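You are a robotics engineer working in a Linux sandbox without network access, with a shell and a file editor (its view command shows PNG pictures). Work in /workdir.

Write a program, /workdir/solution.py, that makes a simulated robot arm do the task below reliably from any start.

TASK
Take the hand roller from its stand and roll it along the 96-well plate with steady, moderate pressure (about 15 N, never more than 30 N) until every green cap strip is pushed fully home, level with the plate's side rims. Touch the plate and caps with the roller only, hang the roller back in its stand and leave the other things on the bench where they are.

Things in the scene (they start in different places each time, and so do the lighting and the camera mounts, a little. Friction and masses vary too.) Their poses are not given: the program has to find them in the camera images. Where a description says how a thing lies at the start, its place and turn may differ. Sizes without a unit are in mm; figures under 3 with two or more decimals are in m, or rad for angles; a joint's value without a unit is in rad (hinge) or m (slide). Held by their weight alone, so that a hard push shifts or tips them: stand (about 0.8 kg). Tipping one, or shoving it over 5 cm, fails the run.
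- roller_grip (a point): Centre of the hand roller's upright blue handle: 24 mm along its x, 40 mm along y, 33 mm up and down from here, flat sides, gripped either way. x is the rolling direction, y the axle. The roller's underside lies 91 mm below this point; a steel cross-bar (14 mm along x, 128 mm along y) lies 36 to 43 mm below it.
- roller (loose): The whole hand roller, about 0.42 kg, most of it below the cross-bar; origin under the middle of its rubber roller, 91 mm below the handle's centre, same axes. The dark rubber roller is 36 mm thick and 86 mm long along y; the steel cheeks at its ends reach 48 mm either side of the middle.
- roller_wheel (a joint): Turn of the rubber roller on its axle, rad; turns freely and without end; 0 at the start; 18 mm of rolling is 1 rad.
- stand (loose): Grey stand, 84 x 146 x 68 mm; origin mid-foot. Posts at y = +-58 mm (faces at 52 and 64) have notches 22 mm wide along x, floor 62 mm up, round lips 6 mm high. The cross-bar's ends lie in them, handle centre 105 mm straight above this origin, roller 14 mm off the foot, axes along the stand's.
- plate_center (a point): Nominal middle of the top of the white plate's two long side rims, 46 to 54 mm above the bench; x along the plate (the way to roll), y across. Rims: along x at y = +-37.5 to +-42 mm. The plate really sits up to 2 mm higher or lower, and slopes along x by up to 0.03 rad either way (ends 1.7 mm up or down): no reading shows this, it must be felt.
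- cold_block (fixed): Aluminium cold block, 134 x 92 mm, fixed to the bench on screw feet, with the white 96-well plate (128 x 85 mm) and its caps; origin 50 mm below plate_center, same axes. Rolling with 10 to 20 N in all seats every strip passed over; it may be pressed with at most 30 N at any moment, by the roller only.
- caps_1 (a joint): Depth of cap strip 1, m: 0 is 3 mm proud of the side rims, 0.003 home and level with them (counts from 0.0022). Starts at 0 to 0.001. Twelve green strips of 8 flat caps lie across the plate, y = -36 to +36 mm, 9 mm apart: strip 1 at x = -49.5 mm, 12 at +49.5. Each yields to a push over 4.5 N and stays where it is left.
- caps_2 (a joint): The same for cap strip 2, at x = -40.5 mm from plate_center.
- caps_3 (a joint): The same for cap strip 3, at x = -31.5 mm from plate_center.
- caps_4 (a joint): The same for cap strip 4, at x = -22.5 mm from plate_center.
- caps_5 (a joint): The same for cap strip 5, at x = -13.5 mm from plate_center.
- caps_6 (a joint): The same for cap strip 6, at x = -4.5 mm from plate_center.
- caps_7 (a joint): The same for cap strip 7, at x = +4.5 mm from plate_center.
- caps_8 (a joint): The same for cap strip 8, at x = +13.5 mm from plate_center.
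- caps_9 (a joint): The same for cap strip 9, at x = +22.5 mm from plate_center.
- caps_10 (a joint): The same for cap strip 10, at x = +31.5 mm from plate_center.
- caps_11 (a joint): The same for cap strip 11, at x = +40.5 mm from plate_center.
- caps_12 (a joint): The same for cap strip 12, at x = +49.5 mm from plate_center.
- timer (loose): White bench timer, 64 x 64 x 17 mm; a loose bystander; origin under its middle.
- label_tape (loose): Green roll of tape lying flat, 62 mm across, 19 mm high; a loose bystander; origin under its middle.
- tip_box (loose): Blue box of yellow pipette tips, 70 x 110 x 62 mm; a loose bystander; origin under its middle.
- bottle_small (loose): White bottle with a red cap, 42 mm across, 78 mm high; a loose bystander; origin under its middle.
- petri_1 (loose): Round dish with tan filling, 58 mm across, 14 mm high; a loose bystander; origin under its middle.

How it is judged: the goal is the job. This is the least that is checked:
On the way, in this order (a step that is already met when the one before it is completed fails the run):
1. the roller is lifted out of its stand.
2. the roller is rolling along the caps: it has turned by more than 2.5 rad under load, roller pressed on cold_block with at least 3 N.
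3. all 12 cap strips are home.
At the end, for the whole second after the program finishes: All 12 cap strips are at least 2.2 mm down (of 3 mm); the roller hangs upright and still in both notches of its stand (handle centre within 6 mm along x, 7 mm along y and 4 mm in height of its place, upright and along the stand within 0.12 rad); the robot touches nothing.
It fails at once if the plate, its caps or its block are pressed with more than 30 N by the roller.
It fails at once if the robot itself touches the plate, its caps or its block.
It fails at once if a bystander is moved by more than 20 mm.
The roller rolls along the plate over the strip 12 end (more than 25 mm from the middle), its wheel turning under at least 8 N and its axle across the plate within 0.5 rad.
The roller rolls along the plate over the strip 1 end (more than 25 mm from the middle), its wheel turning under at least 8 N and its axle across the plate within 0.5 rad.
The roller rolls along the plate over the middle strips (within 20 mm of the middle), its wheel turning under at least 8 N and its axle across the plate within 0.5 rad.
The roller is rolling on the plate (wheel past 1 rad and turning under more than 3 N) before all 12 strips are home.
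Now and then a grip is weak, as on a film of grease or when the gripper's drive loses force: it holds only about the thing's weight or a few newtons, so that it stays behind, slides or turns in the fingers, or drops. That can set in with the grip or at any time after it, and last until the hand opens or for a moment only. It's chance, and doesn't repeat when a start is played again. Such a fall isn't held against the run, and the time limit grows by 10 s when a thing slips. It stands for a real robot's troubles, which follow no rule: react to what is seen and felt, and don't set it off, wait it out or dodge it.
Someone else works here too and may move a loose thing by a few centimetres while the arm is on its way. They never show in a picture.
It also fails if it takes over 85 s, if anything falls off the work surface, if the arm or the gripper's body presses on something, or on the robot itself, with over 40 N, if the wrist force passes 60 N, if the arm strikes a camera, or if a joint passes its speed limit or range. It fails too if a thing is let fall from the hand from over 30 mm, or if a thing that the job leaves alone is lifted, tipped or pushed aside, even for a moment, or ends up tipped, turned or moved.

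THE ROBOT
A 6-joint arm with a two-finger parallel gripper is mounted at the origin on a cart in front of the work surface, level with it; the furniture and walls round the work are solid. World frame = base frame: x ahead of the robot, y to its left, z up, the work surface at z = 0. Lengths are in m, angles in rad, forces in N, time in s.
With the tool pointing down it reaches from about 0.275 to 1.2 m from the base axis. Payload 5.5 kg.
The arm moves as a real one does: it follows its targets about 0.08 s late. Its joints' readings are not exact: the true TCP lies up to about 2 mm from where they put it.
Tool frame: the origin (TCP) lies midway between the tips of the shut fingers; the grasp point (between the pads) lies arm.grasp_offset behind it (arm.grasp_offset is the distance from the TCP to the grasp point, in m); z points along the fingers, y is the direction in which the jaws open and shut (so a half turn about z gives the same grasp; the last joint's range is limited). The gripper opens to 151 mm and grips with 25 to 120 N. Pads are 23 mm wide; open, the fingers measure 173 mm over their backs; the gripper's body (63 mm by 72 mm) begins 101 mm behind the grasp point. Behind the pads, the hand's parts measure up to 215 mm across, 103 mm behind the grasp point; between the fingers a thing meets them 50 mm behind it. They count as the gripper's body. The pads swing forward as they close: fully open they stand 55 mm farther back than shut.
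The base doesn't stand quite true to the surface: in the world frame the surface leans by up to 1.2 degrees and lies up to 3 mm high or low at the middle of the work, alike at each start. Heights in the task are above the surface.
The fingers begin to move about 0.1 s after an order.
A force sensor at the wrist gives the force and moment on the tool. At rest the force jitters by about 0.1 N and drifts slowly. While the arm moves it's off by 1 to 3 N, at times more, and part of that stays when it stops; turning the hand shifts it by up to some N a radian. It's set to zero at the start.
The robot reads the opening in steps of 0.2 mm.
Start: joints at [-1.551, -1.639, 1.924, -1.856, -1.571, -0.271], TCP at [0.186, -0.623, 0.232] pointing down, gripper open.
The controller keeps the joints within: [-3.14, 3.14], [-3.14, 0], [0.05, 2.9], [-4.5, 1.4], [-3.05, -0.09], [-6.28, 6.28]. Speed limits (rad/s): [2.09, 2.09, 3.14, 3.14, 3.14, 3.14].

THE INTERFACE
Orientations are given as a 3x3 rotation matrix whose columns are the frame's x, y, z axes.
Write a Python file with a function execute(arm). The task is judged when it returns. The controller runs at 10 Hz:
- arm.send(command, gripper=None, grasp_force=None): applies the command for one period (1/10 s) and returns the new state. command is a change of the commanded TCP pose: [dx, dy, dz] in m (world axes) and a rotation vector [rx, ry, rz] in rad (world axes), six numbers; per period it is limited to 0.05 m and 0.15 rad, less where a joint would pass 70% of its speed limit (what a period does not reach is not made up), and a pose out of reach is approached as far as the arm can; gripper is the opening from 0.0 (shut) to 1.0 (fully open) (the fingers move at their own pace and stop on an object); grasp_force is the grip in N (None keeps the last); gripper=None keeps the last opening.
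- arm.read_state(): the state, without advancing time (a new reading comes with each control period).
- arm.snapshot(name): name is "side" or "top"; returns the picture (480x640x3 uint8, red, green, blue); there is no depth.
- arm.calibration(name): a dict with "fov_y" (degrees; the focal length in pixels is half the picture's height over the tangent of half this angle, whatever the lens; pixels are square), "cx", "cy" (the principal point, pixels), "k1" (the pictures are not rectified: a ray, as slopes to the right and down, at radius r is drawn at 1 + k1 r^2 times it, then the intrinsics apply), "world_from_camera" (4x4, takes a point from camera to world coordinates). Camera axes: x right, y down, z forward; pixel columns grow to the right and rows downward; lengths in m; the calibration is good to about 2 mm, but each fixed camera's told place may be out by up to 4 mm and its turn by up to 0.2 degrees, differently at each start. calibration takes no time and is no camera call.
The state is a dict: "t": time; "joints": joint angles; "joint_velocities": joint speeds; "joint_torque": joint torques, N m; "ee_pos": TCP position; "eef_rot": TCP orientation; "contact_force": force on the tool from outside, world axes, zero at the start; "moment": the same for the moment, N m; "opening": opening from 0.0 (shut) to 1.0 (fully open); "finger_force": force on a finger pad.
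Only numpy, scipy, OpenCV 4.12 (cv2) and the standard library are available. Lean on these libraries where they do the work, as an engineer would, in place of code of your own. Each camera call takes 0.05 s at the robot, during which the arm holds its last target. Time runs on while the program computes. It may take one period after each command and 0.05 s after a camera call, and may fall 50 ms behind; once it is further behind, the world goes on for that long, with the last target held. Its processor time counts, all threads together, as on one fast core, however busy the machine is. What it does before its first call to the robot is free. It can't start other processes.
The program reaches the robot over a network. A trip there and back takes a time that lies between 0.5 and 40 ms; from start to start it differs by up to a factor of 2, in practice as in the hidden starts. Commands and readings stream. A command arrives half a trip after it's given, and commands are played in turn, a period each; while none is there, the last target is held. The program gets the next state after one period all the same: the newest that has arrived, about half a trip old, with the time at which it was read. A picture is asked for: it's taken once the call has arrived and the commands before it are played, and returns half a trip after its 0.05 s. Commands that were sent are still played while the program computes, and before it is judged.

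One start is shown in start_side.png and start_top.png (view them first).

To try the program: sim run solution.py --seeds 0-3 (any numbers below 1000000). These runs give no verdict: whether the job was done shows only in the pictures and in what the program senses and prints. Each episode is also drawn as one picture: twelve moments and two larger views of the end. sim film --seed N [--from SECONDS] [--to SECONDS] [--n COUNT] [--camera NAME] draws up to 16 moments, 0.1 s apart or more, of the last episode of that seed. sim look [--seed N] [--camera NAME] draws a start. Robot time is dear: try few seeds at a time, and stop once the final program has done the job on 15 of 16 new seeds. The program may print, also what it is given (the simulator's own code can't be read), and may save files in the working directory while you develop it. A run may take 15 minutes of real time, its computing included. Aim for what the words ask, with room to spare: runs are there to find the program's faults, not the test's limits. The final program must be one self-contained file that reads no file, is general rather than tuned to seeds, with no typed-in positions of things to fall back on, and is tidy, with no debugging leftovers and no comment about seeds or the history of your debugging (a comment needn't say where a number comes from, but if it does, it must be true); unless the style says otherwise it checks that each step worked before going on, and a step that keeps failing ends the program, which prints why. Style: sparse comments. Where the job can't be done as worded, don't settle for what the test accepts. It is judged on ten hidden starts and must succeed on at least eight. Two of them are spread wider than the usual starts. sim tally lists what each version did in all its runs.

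View /workdir/start_side.png

View /workdir/start_top.png

```bash
cd /workdir; ls -la; sim --help; sim run --help; sim look --help; sim film --help; nproc; python3 -c "import cv2,scipy,numpy;print(cv2.__version__,scipy.__version__,numpy.__version__)"
```

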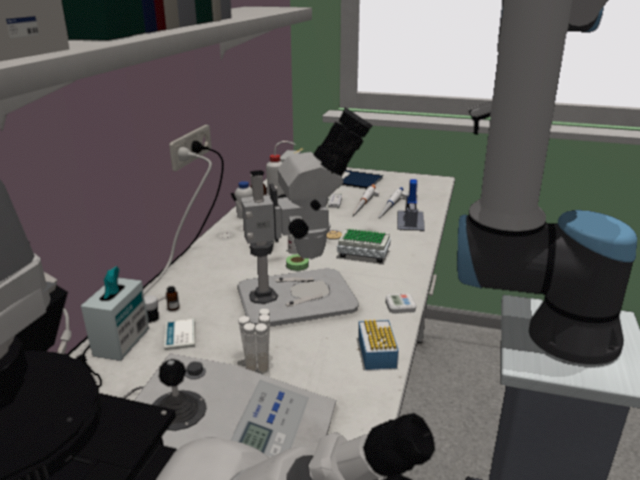

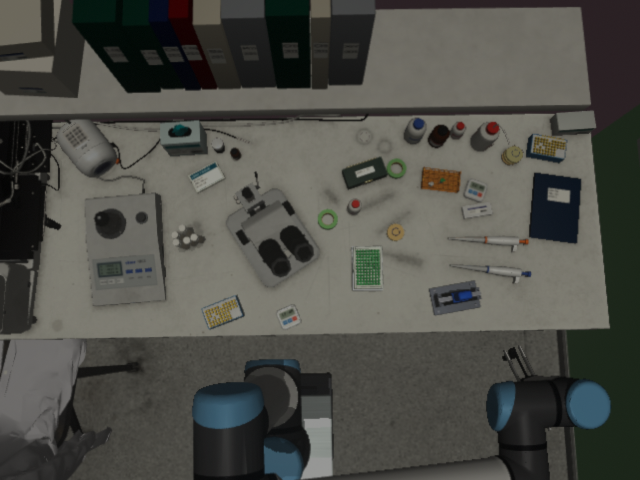

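```text
total 708
drwxr-xr-x  3 agent agent   4096 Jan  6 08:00 .
drwxr-xr-x 23 root  root    4096 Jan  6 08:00 ..
drwxr-xr-x  2 agent agent   4096 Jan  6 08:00 pics
-rw-r--r--  1 agent agent 381411 Jan  1  1970 start_side.png
-rw-r--r--  1 agent agent 325368 Jan  1  1970 start_top.png
usage: sim [-h] {run,look,film,tally} ...

positional arguments:
  {run,look,film,tally}

options:
  -h, --help            show this help message and exit
usage: sim run [-h] [--seeds SEEDS] [--film] program

positional arguments:
  program

options:
  -h, --help     show this help message and exit
  --seeds SEEDS
  --film
usage: sim look [-h] [--seed SEED] [--camera CAMERA]

options:
  -h, --help       show this help message and exit
  --seed SEED
  --camera CAMERA
usage: sim film [-h] [--seed SEED] [--from START] [--to STOP] [--n N]
                [--camera CAMERA]

options:
  -h, --help       show this help message and exit
  --seed SEED
  --from START
  --to STOP
  --n N
  --camera CAMERA
4
4.12.0 1.16.1 2.3.5
```

```bash
cd /workdir; mkdir -p data; cat > grab.py <<'E'
import numpy as np, pickle, time, os
def execute(arm):
    s=arm.read_state()
    d=dict(s=s,cal={n:arm.calibration(n) for n in('side','top')},img={n:[arm.snapshot(n) for _ in range(3)] for n in('side','top')})
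    i=len(os.listdir('/workdir/data'))
    pickle.dump(d,open('/workdir/data/g%03d.pkl'%i,'wb'))
    print(i,arm.grasp_offset,s,d['cal'], [a for a in dir(arm) if a[0]!='_'])
E
time sim run grab.py --seeds 0-1; ls data pics; sim look --seed 2; sim tally
```

```text
seed 0: ran (1.69 s)
  peaks (forces smoothed over 0.04 s; joint_speed as a share of its limit): {'wrist_N': 0.03, 'joint_speed': 0.0}
  printed:
    0 0.018 {'t': 0.0, 'joints': array([-1.55100148, -1.6387006 ,  1.92420291, -1.85629964, -1.57079997,
           -0.27100426]), 'joint_velocities': array([ 0.00027811, -0.00031527, -0.00142328,  0.00019344, -0.00134952,
            0.00030881]), 'joint_torque': array([ 2.49883253e-01, -4.19022721e+01, -4.69051373e+01, -4.51712430e+00,
           -3.66870852e-02,  1.59785010e-02]), 'ee_pos': array([ 0.18636103, -0.62272641,  0.23200927]), 'eef_rot': array([[ 2.86717880e-01, -9.58015061e-01, -3.62120903e-06],
           [-9.58015061e-01, -2.86717880e-01, -1.08692130e-06],
           [ 3.02159909e-09,  3.78081256e-06, -1.00000000e+00]]), 'contact_force': array([0., 0., 0.]), 'moment': array([-4.44335531e-05, -6.25194288e-04,  3.78186527e-04]), 'finger_force': 0.0, 'opening': 1.0005968169761275} {'side': {'fov_y': 46.04291968897759, 'cx': 320.473346179336, 'cy': 244.27027945861508, 'k1': -0.030032986787605652, 'world_from_camera': array([[-0.95542547, -0.1007734 ,  0.27750114,  0.20555832],
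           [-0.2946791 ,  0.38302808, -0.87547343,  1.14728076],
           [-0.0180663 , -0.9182234 , -0.39565059,  0.67405183],
           [ 0.        ,  0.        ,  0.        ,  1.        ]])}, 'top': {'fov_y': 44.38030249152216, 'cx': 315.2384931528986, 'cy': 234.84806834155805, 'k1': -0.023787695375916115, 'world_from_camera': array([[ 0.00394166, -0.9850132 ,  0.17243395,  0.33492675],
           [-0.99982318, -0.00705253, -0.01743199, -0.0848882 ],
           [ 0.01838683, -0.17233475, -0.98486682,  1.79265897],
           [ 0.        ,  0.        ,  0.        ,  1.        ]])}} ['Unreachable', 'calibration', 'grasp_offset', 'read_state', 'send', 'snapshot']
seed 1: ran (1.69 s)
  peaks (forces smoothed over 0.04 s; joint_speed as a share of its limit): {'wrist_N': 0.03, 'joint_speed': 0.0}
  printed:
    1 0.018 {'t': 0.0, 'joints': array([-1.55099962, -1.6386989 ,  1.92420032, -1.85630149, -1.57079944,
           -0.27099935]), 'joint_velocities': array([-1.43334241e-04, -1.81794674e-05, -1.33339405e-03,  4.21725049e-04,
           -1.76760229e-04,  8.40581614e-04]), 'joint_torque': array([ 2.58613248e-01, -4.19550623e+01, -4.68852124e+01, -4.51114574e+00,
            7.79902179e-03,  3.73645989e-02]), 'ee_pos': array([ 0.18636244, -0.62272834,  0.23201015]), 'eef_rot': array([[ 2.86714952e-01, -9.58015937e-01, -3.04245749e-06],
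           [-9.58015937e-01, -2.86714952e-01, -3.81284677e-06],
           [ 2.78044992e-06,  4.00792295e-06, -1.00000000e+00]]), 'contact_force': array([0., 0., 0.]), 'moment': array([0.00724636, 0.00483063, 0.00273051]), 'finger_force': 0.0, 'opening': 1.0005968169761275} {'side': {'fov_y': 46.04291968897759, 'cx': 320.473346179336, 'cy': 244.27027945861508, 'k1': -0.030032986787605652, 'world_from_camera': array([[-0.95975304, -0.10545995,  0.26029274,  0.22288053],
           [-0.2805923 ,  0.39940678, -0.87277843,  1.15285604],
           [-0.01191952, -0.91068789, -0.41292312,  0.69708082],
           [ 0.        ,  0.        ,  0.        ,  1.        ]])}, 'top': {'fov_y': 44.38030249152216, 'cx': 315.2384931528986, 'cy': 234.84806834155805, 'k1': -0.023787695375916115, 'world_from_camera': array([[-0.0192928 , -0.98792001,  0.15375902,  0.33720134],
           [-0.99963524,  0.01615288, -0.02164431, -0.09637939],
           [ 0.0188992 , -0.15412052, -0.98787129,  1.78997072],
           [ 0.        ,  0.        ,  0.        ,  1.        ]])}} ['Unreachable', 'calibration', 'grasp_offset', 'read_state', 'send', 'snapshot']
2 run
data:
g000.pkl
g001.pkl

pics:
picture: /workdir/pics/look_1.png
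version 1, grab.py: 2 runs, on seeds 0-1; peak wrist force 0 N, highest fall 0 mm, largest shift of a thing to be left alone 0 mm
The program as it stands hasn't run.

real	0m12.793s
user	0m0.034s
sys	0m0.009s
```

```bash
cd /workdir; sed -i 's/^    print.*/    print(i)/' grab.py; sim run grab.py --seeds 2-11 >/dev/null; cat > v.py <<'E'
import pickle,cv2,numpy as np,glob
ims=[];sd=[]
for f in sorted(glob.glob('data/g*.pkl')):
    d=pickle.load(open(f,'rb'))
    print(f,np.std(np.array(d['img']['top'],float),axis=0).mean(), d['cal']['top']['world_from_camera'][:3,3], d['cal']['side']['world_from_camera'][:3,3])
    ims.append(d['img']['top'][0][130:350,200:620,::-1]); sd.append(d['img']['side'][0][130:350,200:620,::-1])
for n,I in (('t',ims),('s',sd)):
    cv2.imwrite(n+'.png',np.vstack([np.hstack(I[i:i+3]) for i in range(0,12,3)]))
E
python3 v.py
```

View /workdir/t.png

View /workdir/s.png

View /workdir/pics/look_1.png

```text
data/g000.pkl 0.30630489173112035 [ 0.33492675 -0.0848882   1.79265897] [0.20555832 1.14728076 0.67405183]
data/g001.pkl 0.31194442793749777 [ 0.33720134 -0.09637939  1.78997072] [0.22288053 1.15285604 0.69708082]
data/g002.pkl 0.3101874168956977 [ 0.3214835  -0.10251254  1.81657037] [0.22745245 1.1464864  0.69195796]
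data/g003.pkl 0.3112779491893109 [ 0.33700728 -0.10313813  1.81205654] [0.20509191 1.14307576 0.68816161]
data/g004.pkl 0.3183920112401757 [ 0.31253405 -0.09689762  1.8166571 ] [0.23507077 1.14261146 0.68212438]
data/g005.pkl 0.31064927373998824 [ 0.33900355 -0.09792327  1.78748339] [0.21198614 1.15482226 0.69745824]
data/g006.pkl 0.31945427072971727 [ 0.32120148 -0.11612603  1.81651578] [0.20902508 1.14071454 0.69683821]
data/g007.pkl 0.3239907770671852 [ 0.3390585  -0.08646001  1.78602779] [0.20790789 1.12703996 0.66743935]
data/g008.pkl 0.3120782536611568 [ 0.30890473 -0.10286909  1.81269549] [0.22463558 1.12703209 0.68213982]
data/g009.pkl 0.30855098899603867 [ 0.31154028 -0.0896563   1.80642114] [0.23447398 1.15674397 0.68975155]
data/g010.pkl 0.302134793351742 [ 0.32496632 -0.09937655  1.81987387] [0.22034436 1.16578453 0.67240341]
data/g011.pkl 0.3127584649785788 [ 0.3148071  -0.09882121  1.78692315] [0.2100871  1.14482847 0.67699972]
```

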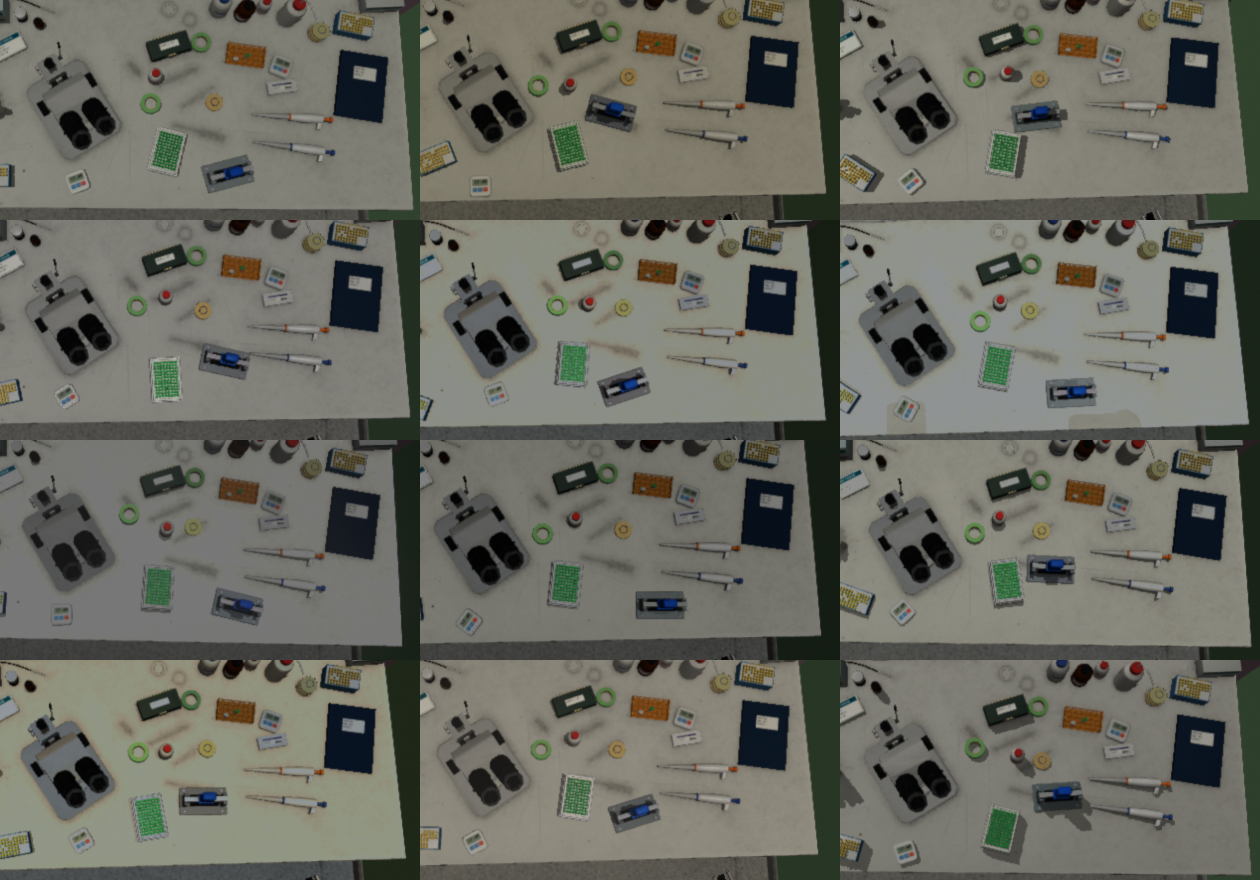

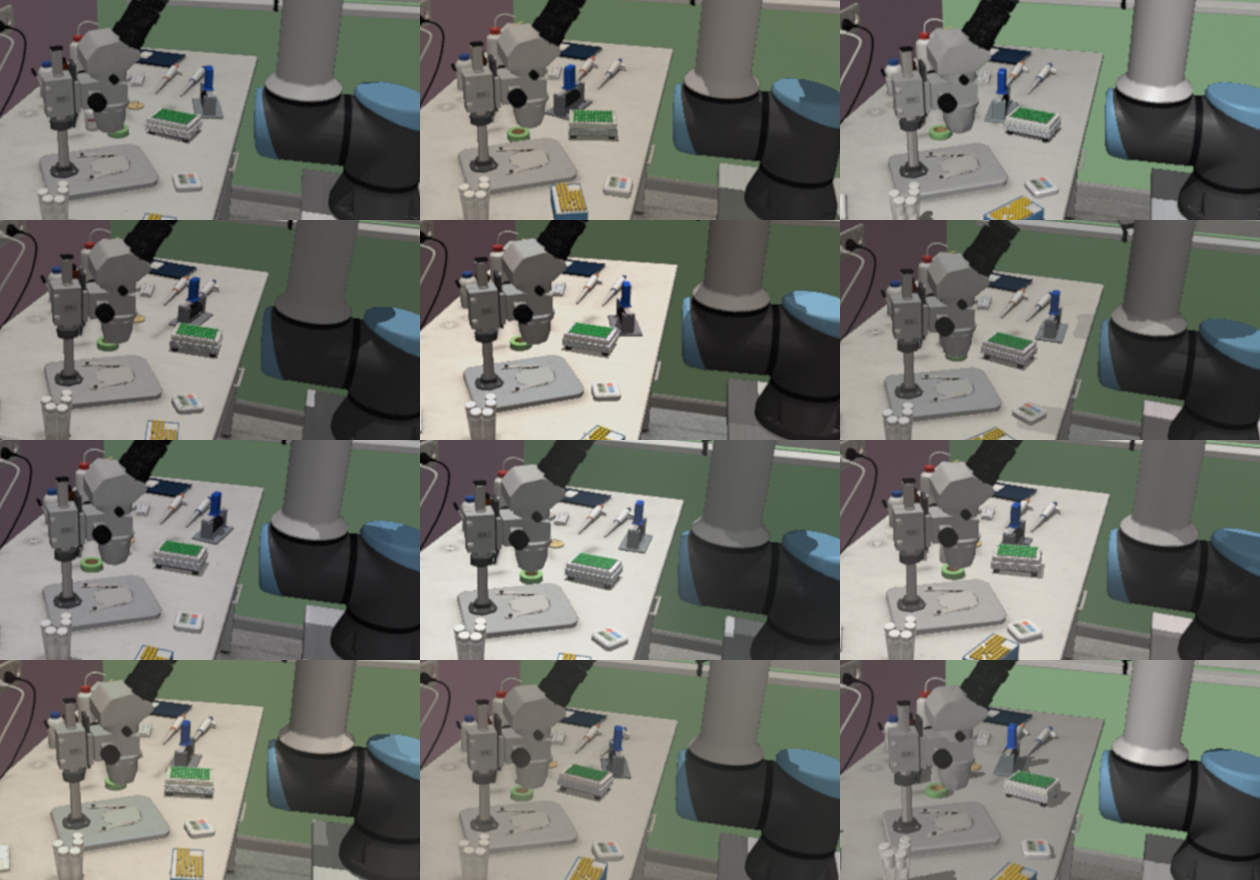

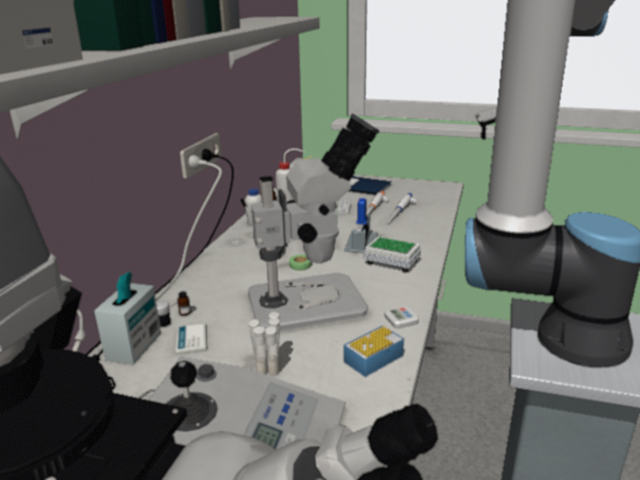

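```bash
cd /workdir; cat > v2.py <<'E'
import pickle,cv2,numpy as np,glob
T=[]
for f in sorted(glob.glob('data/g*.pkl'))[:12]:
    d=pickle.load(open(f,'rb'))
    row=[]
    for n in('top','side'):
        im=np.mean(d['img'][n],0); r,g,b=im.transpose(2,0,1)
        box=np.zeros(r.shape,bool); box[200 if n=='top' else 170:330,330:520 if n=='top' else 450]=1
        for m in ((b>1.8*r+10)&(b>1.5*g),(g>1.5*r)&(g>1.3*b)):
            k,l,st,c=cv2.connectedComponentsWithStats((m&box).astype(np.uint8))
            x,y=c[1+np.argmax(st[1:,4])].astype(int)
            if n=='side' and len(row)==2:y+=12
            row.append(cv2.resize(np.clip(im[y-32:y+32,x-32:x+32,::-1]*1.4,0,255).astype(np.uint8),None,fx=6,fy=6,interpolation=cv2.INTER_CUBIC))
    T.append(np.hstack(row))
cv2.imwrite('t.png',np.vstack(T[:3]));cv2.imwrite('s.png',np.vstack([T[4],T[6],T[11]]))
E
python3 v2.py
```

View /workdir/t.png

View /workdir/s.png

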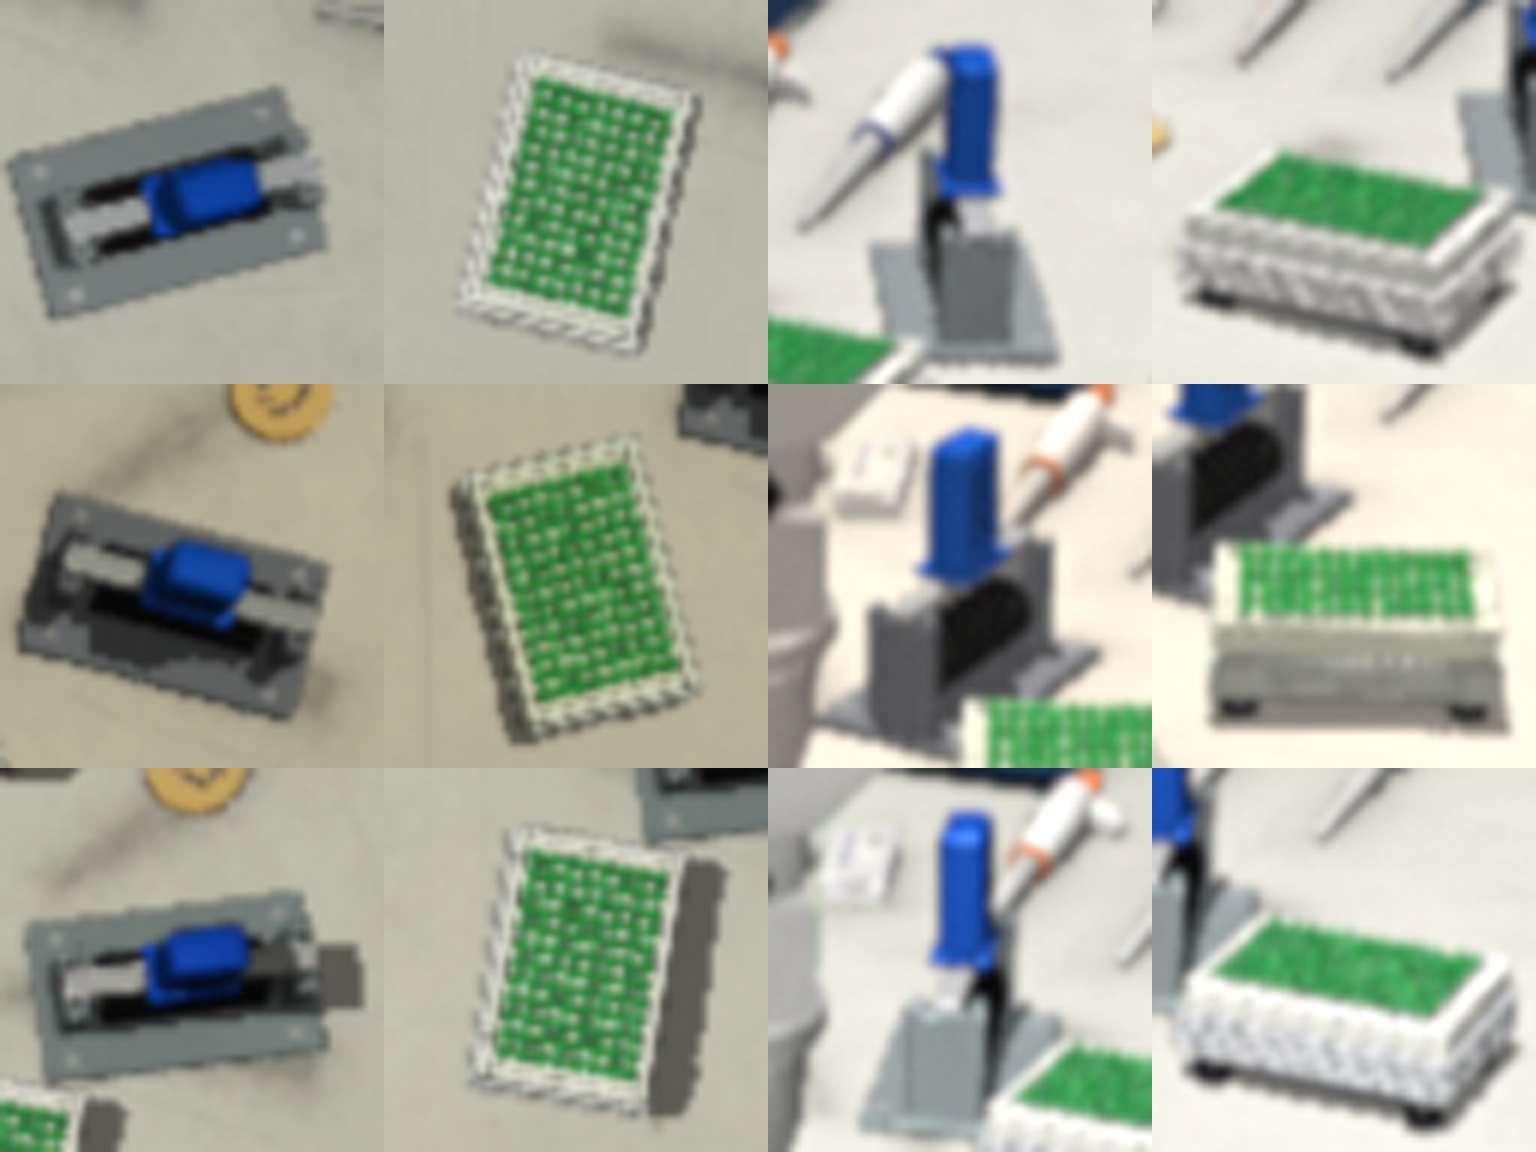

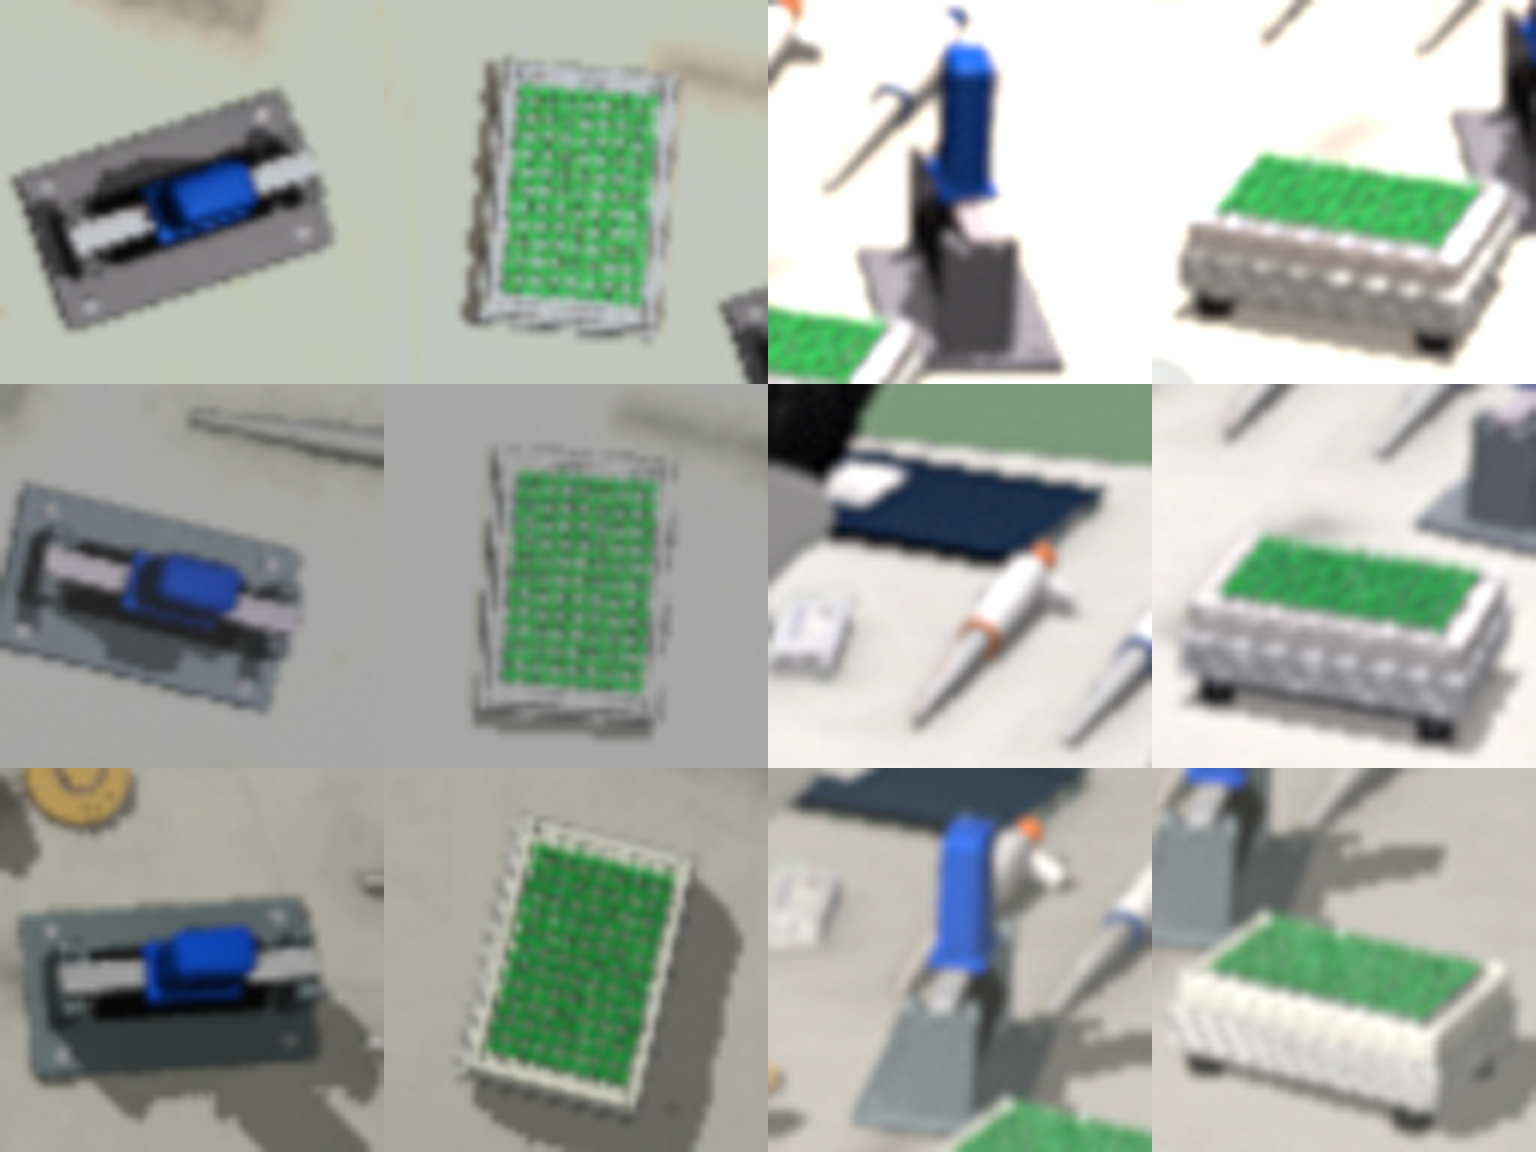

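```bash
cd /workdir; cat > vis.py <<'E'
import cv2, numpy as np
from scipy import ndimage, optimize
from scipy.spatial.transform import Rotation as Rot

def rz(a): return Rot.from_rotvec([0,0,a]).as_matrix()
class Camera:
    def __init__(s,c):
        s.f=240/np.tan(np.radians(c['fov_y'])/2); s.c=np.array([c['cx'],c['cy']]); s.k=c['k1']
        T=np.array(c['world_from_camera']); s.R=T[:3,:3]; s.p=T[:3,3]
    def project(s,P):
        q=(P-s.p)@s.R; n=q[...,:2]/q[...,2:]
        return s.c+s.f*n*(1+s.k*(n*n).sum(-1,keepdims=True))
    def ray(s,uv):
        d=(np.asarray(uv,float)-s.c)/s.f; n=d
        for _ in range(4): n=d/(1+s.k*(n*n).sum(-1,keepdims=True))
        return np.concatenate([n,np.ones_like(n[...,:1])],-1)@s.R.T
    def on_plane(s,uv,z):
        r=s.ray(uv); return s.p+r*((z-s.p[2])/r[...,2:])
def tri(cams,uvs):
    A=0;b=0
    for c,u in zip(cams,uvs):
        r=c.ray(u); r/=np.linalg.norm(r); M=np.eye(3)-np.outer(r,r); A=A+M;b=b+M@c.p
    return np.linalg.solve(A,b)
E
cat > v3.py <<'E'
from vis import *
import pickle,glob
for f in sorted(glob.glob('data/g*.pkl'))[:12]:
    d=pickle.load(open(f,'rb')); C={n:Camera(d['cal'][n]) for n in d['cal']}
    out=[]
    for j,z in((0,.105),(1,.052)):
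        uv=[]
        for n in('top','side'):
            im=np.mean(d['img'][n],0); r,g,b=im.transpose(2,0,1)
            box=np.zeros(r.shape,bool); box[200 if n=='top' else 188:330,330:520 if n=='top' else 450]=1
            m=((b>1.6*r+10)&(b>1.35*g)&(b>50),(g>1.25*r)&(g>1.15*b))[j]
            if j: m=cv2.morphologyEx(m.astype(np.uint8),cv2.MORPH_CLOSE,np.ones((3,3)))>0
            if j==0 and n=='side': box[170:]=box[200]
            k,l,st,c=cv2.connectedComponentsWithStats((m&box).astype(np.uint8))
            if n=='top': u=c[1+np.argmax(st[1:,4])]; P=C[n].on_plane(u,z)
            else:
                dd=np.linalg.norm(c-C[n].project(P),axis=1)+1e3*(st[:,4]<50); u=c[np.argmin(dd)]
            uv.append(u)
        Q=tri([C['top'],C['side']],uv)
        out+=[P*1e3,(C['side'].on_plane(uv[1],z)-P)[:2]*1e3,Q[2:]*1e3]
    print(*[np.round(o,1) for o in out])
E
python3 v3.py
```

```text
[ 437.8 -452.9  105. ] [-4.8 16.9] [98.3] [ 503.6 -271.1   52. ] [-7.5 14.6] [45.1]
[ 589.1 -368.2  105. ] [-1.1 -6. ] [107.4] [ 487.4 -231.3   52. ] [ 2.9 -8.7] [56.3]
[ 589.1 -373.2  105. ] [-4.4 19.9] [96.7] [ 474.7 -268.2   52. ] [0.7 6.8] [48.8]
[ 509.8 -460.1  105. ] [  1.8 -11.1] [109.4] [ 456.2 -277.4   52. ] [  3.1 -13.6] [58.4]
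[ 439.1 -399.9  105. ] [4.2 5.7] [102.8] [ 512.3 -243.9   52. ] [ 1.1 -1.1] [52.5]
[ 433.8 -478.8  105. ] [7.3 8.2] [102.1] [ 519.7 -257.8   52. ] [ 6.5 -4.2] [54.2]
[ 445.2 -520.5  105. ] [-4.9  6.7] [102.3] [ 495.4 -269.6   52. ] [-2.2 -5.2] [54.4]
[ 434.8 -530.2  105. ] [191.  383.1] [-30.9] [ 503.9 -238.7   52. ] [-1.1 -8.9] [56.]
[ 569.8 -406.3  105. ] [-6.6 18. ] [97.6] [ 525.7 -269.    52. ] [-2.1  8.1] [48.2]
[ 520.4 -403.3  105. ] [ 10.  -47.8] [123.6] [ 474.2 -235.6   52. ] [  4.4 -21.6] [62.1]
[ 470.9 -448.1  105. ] [1.9 4.2] [103.4] [ 525.5 -271.1   52. ] [ 0.3 -3.2] [53.4]
[ 557.5 -434.   105. ] [ 17.  -12.3] [109.9] [ 454.  -260.7   52. ] [14.5 -6.3] [55.4]
```

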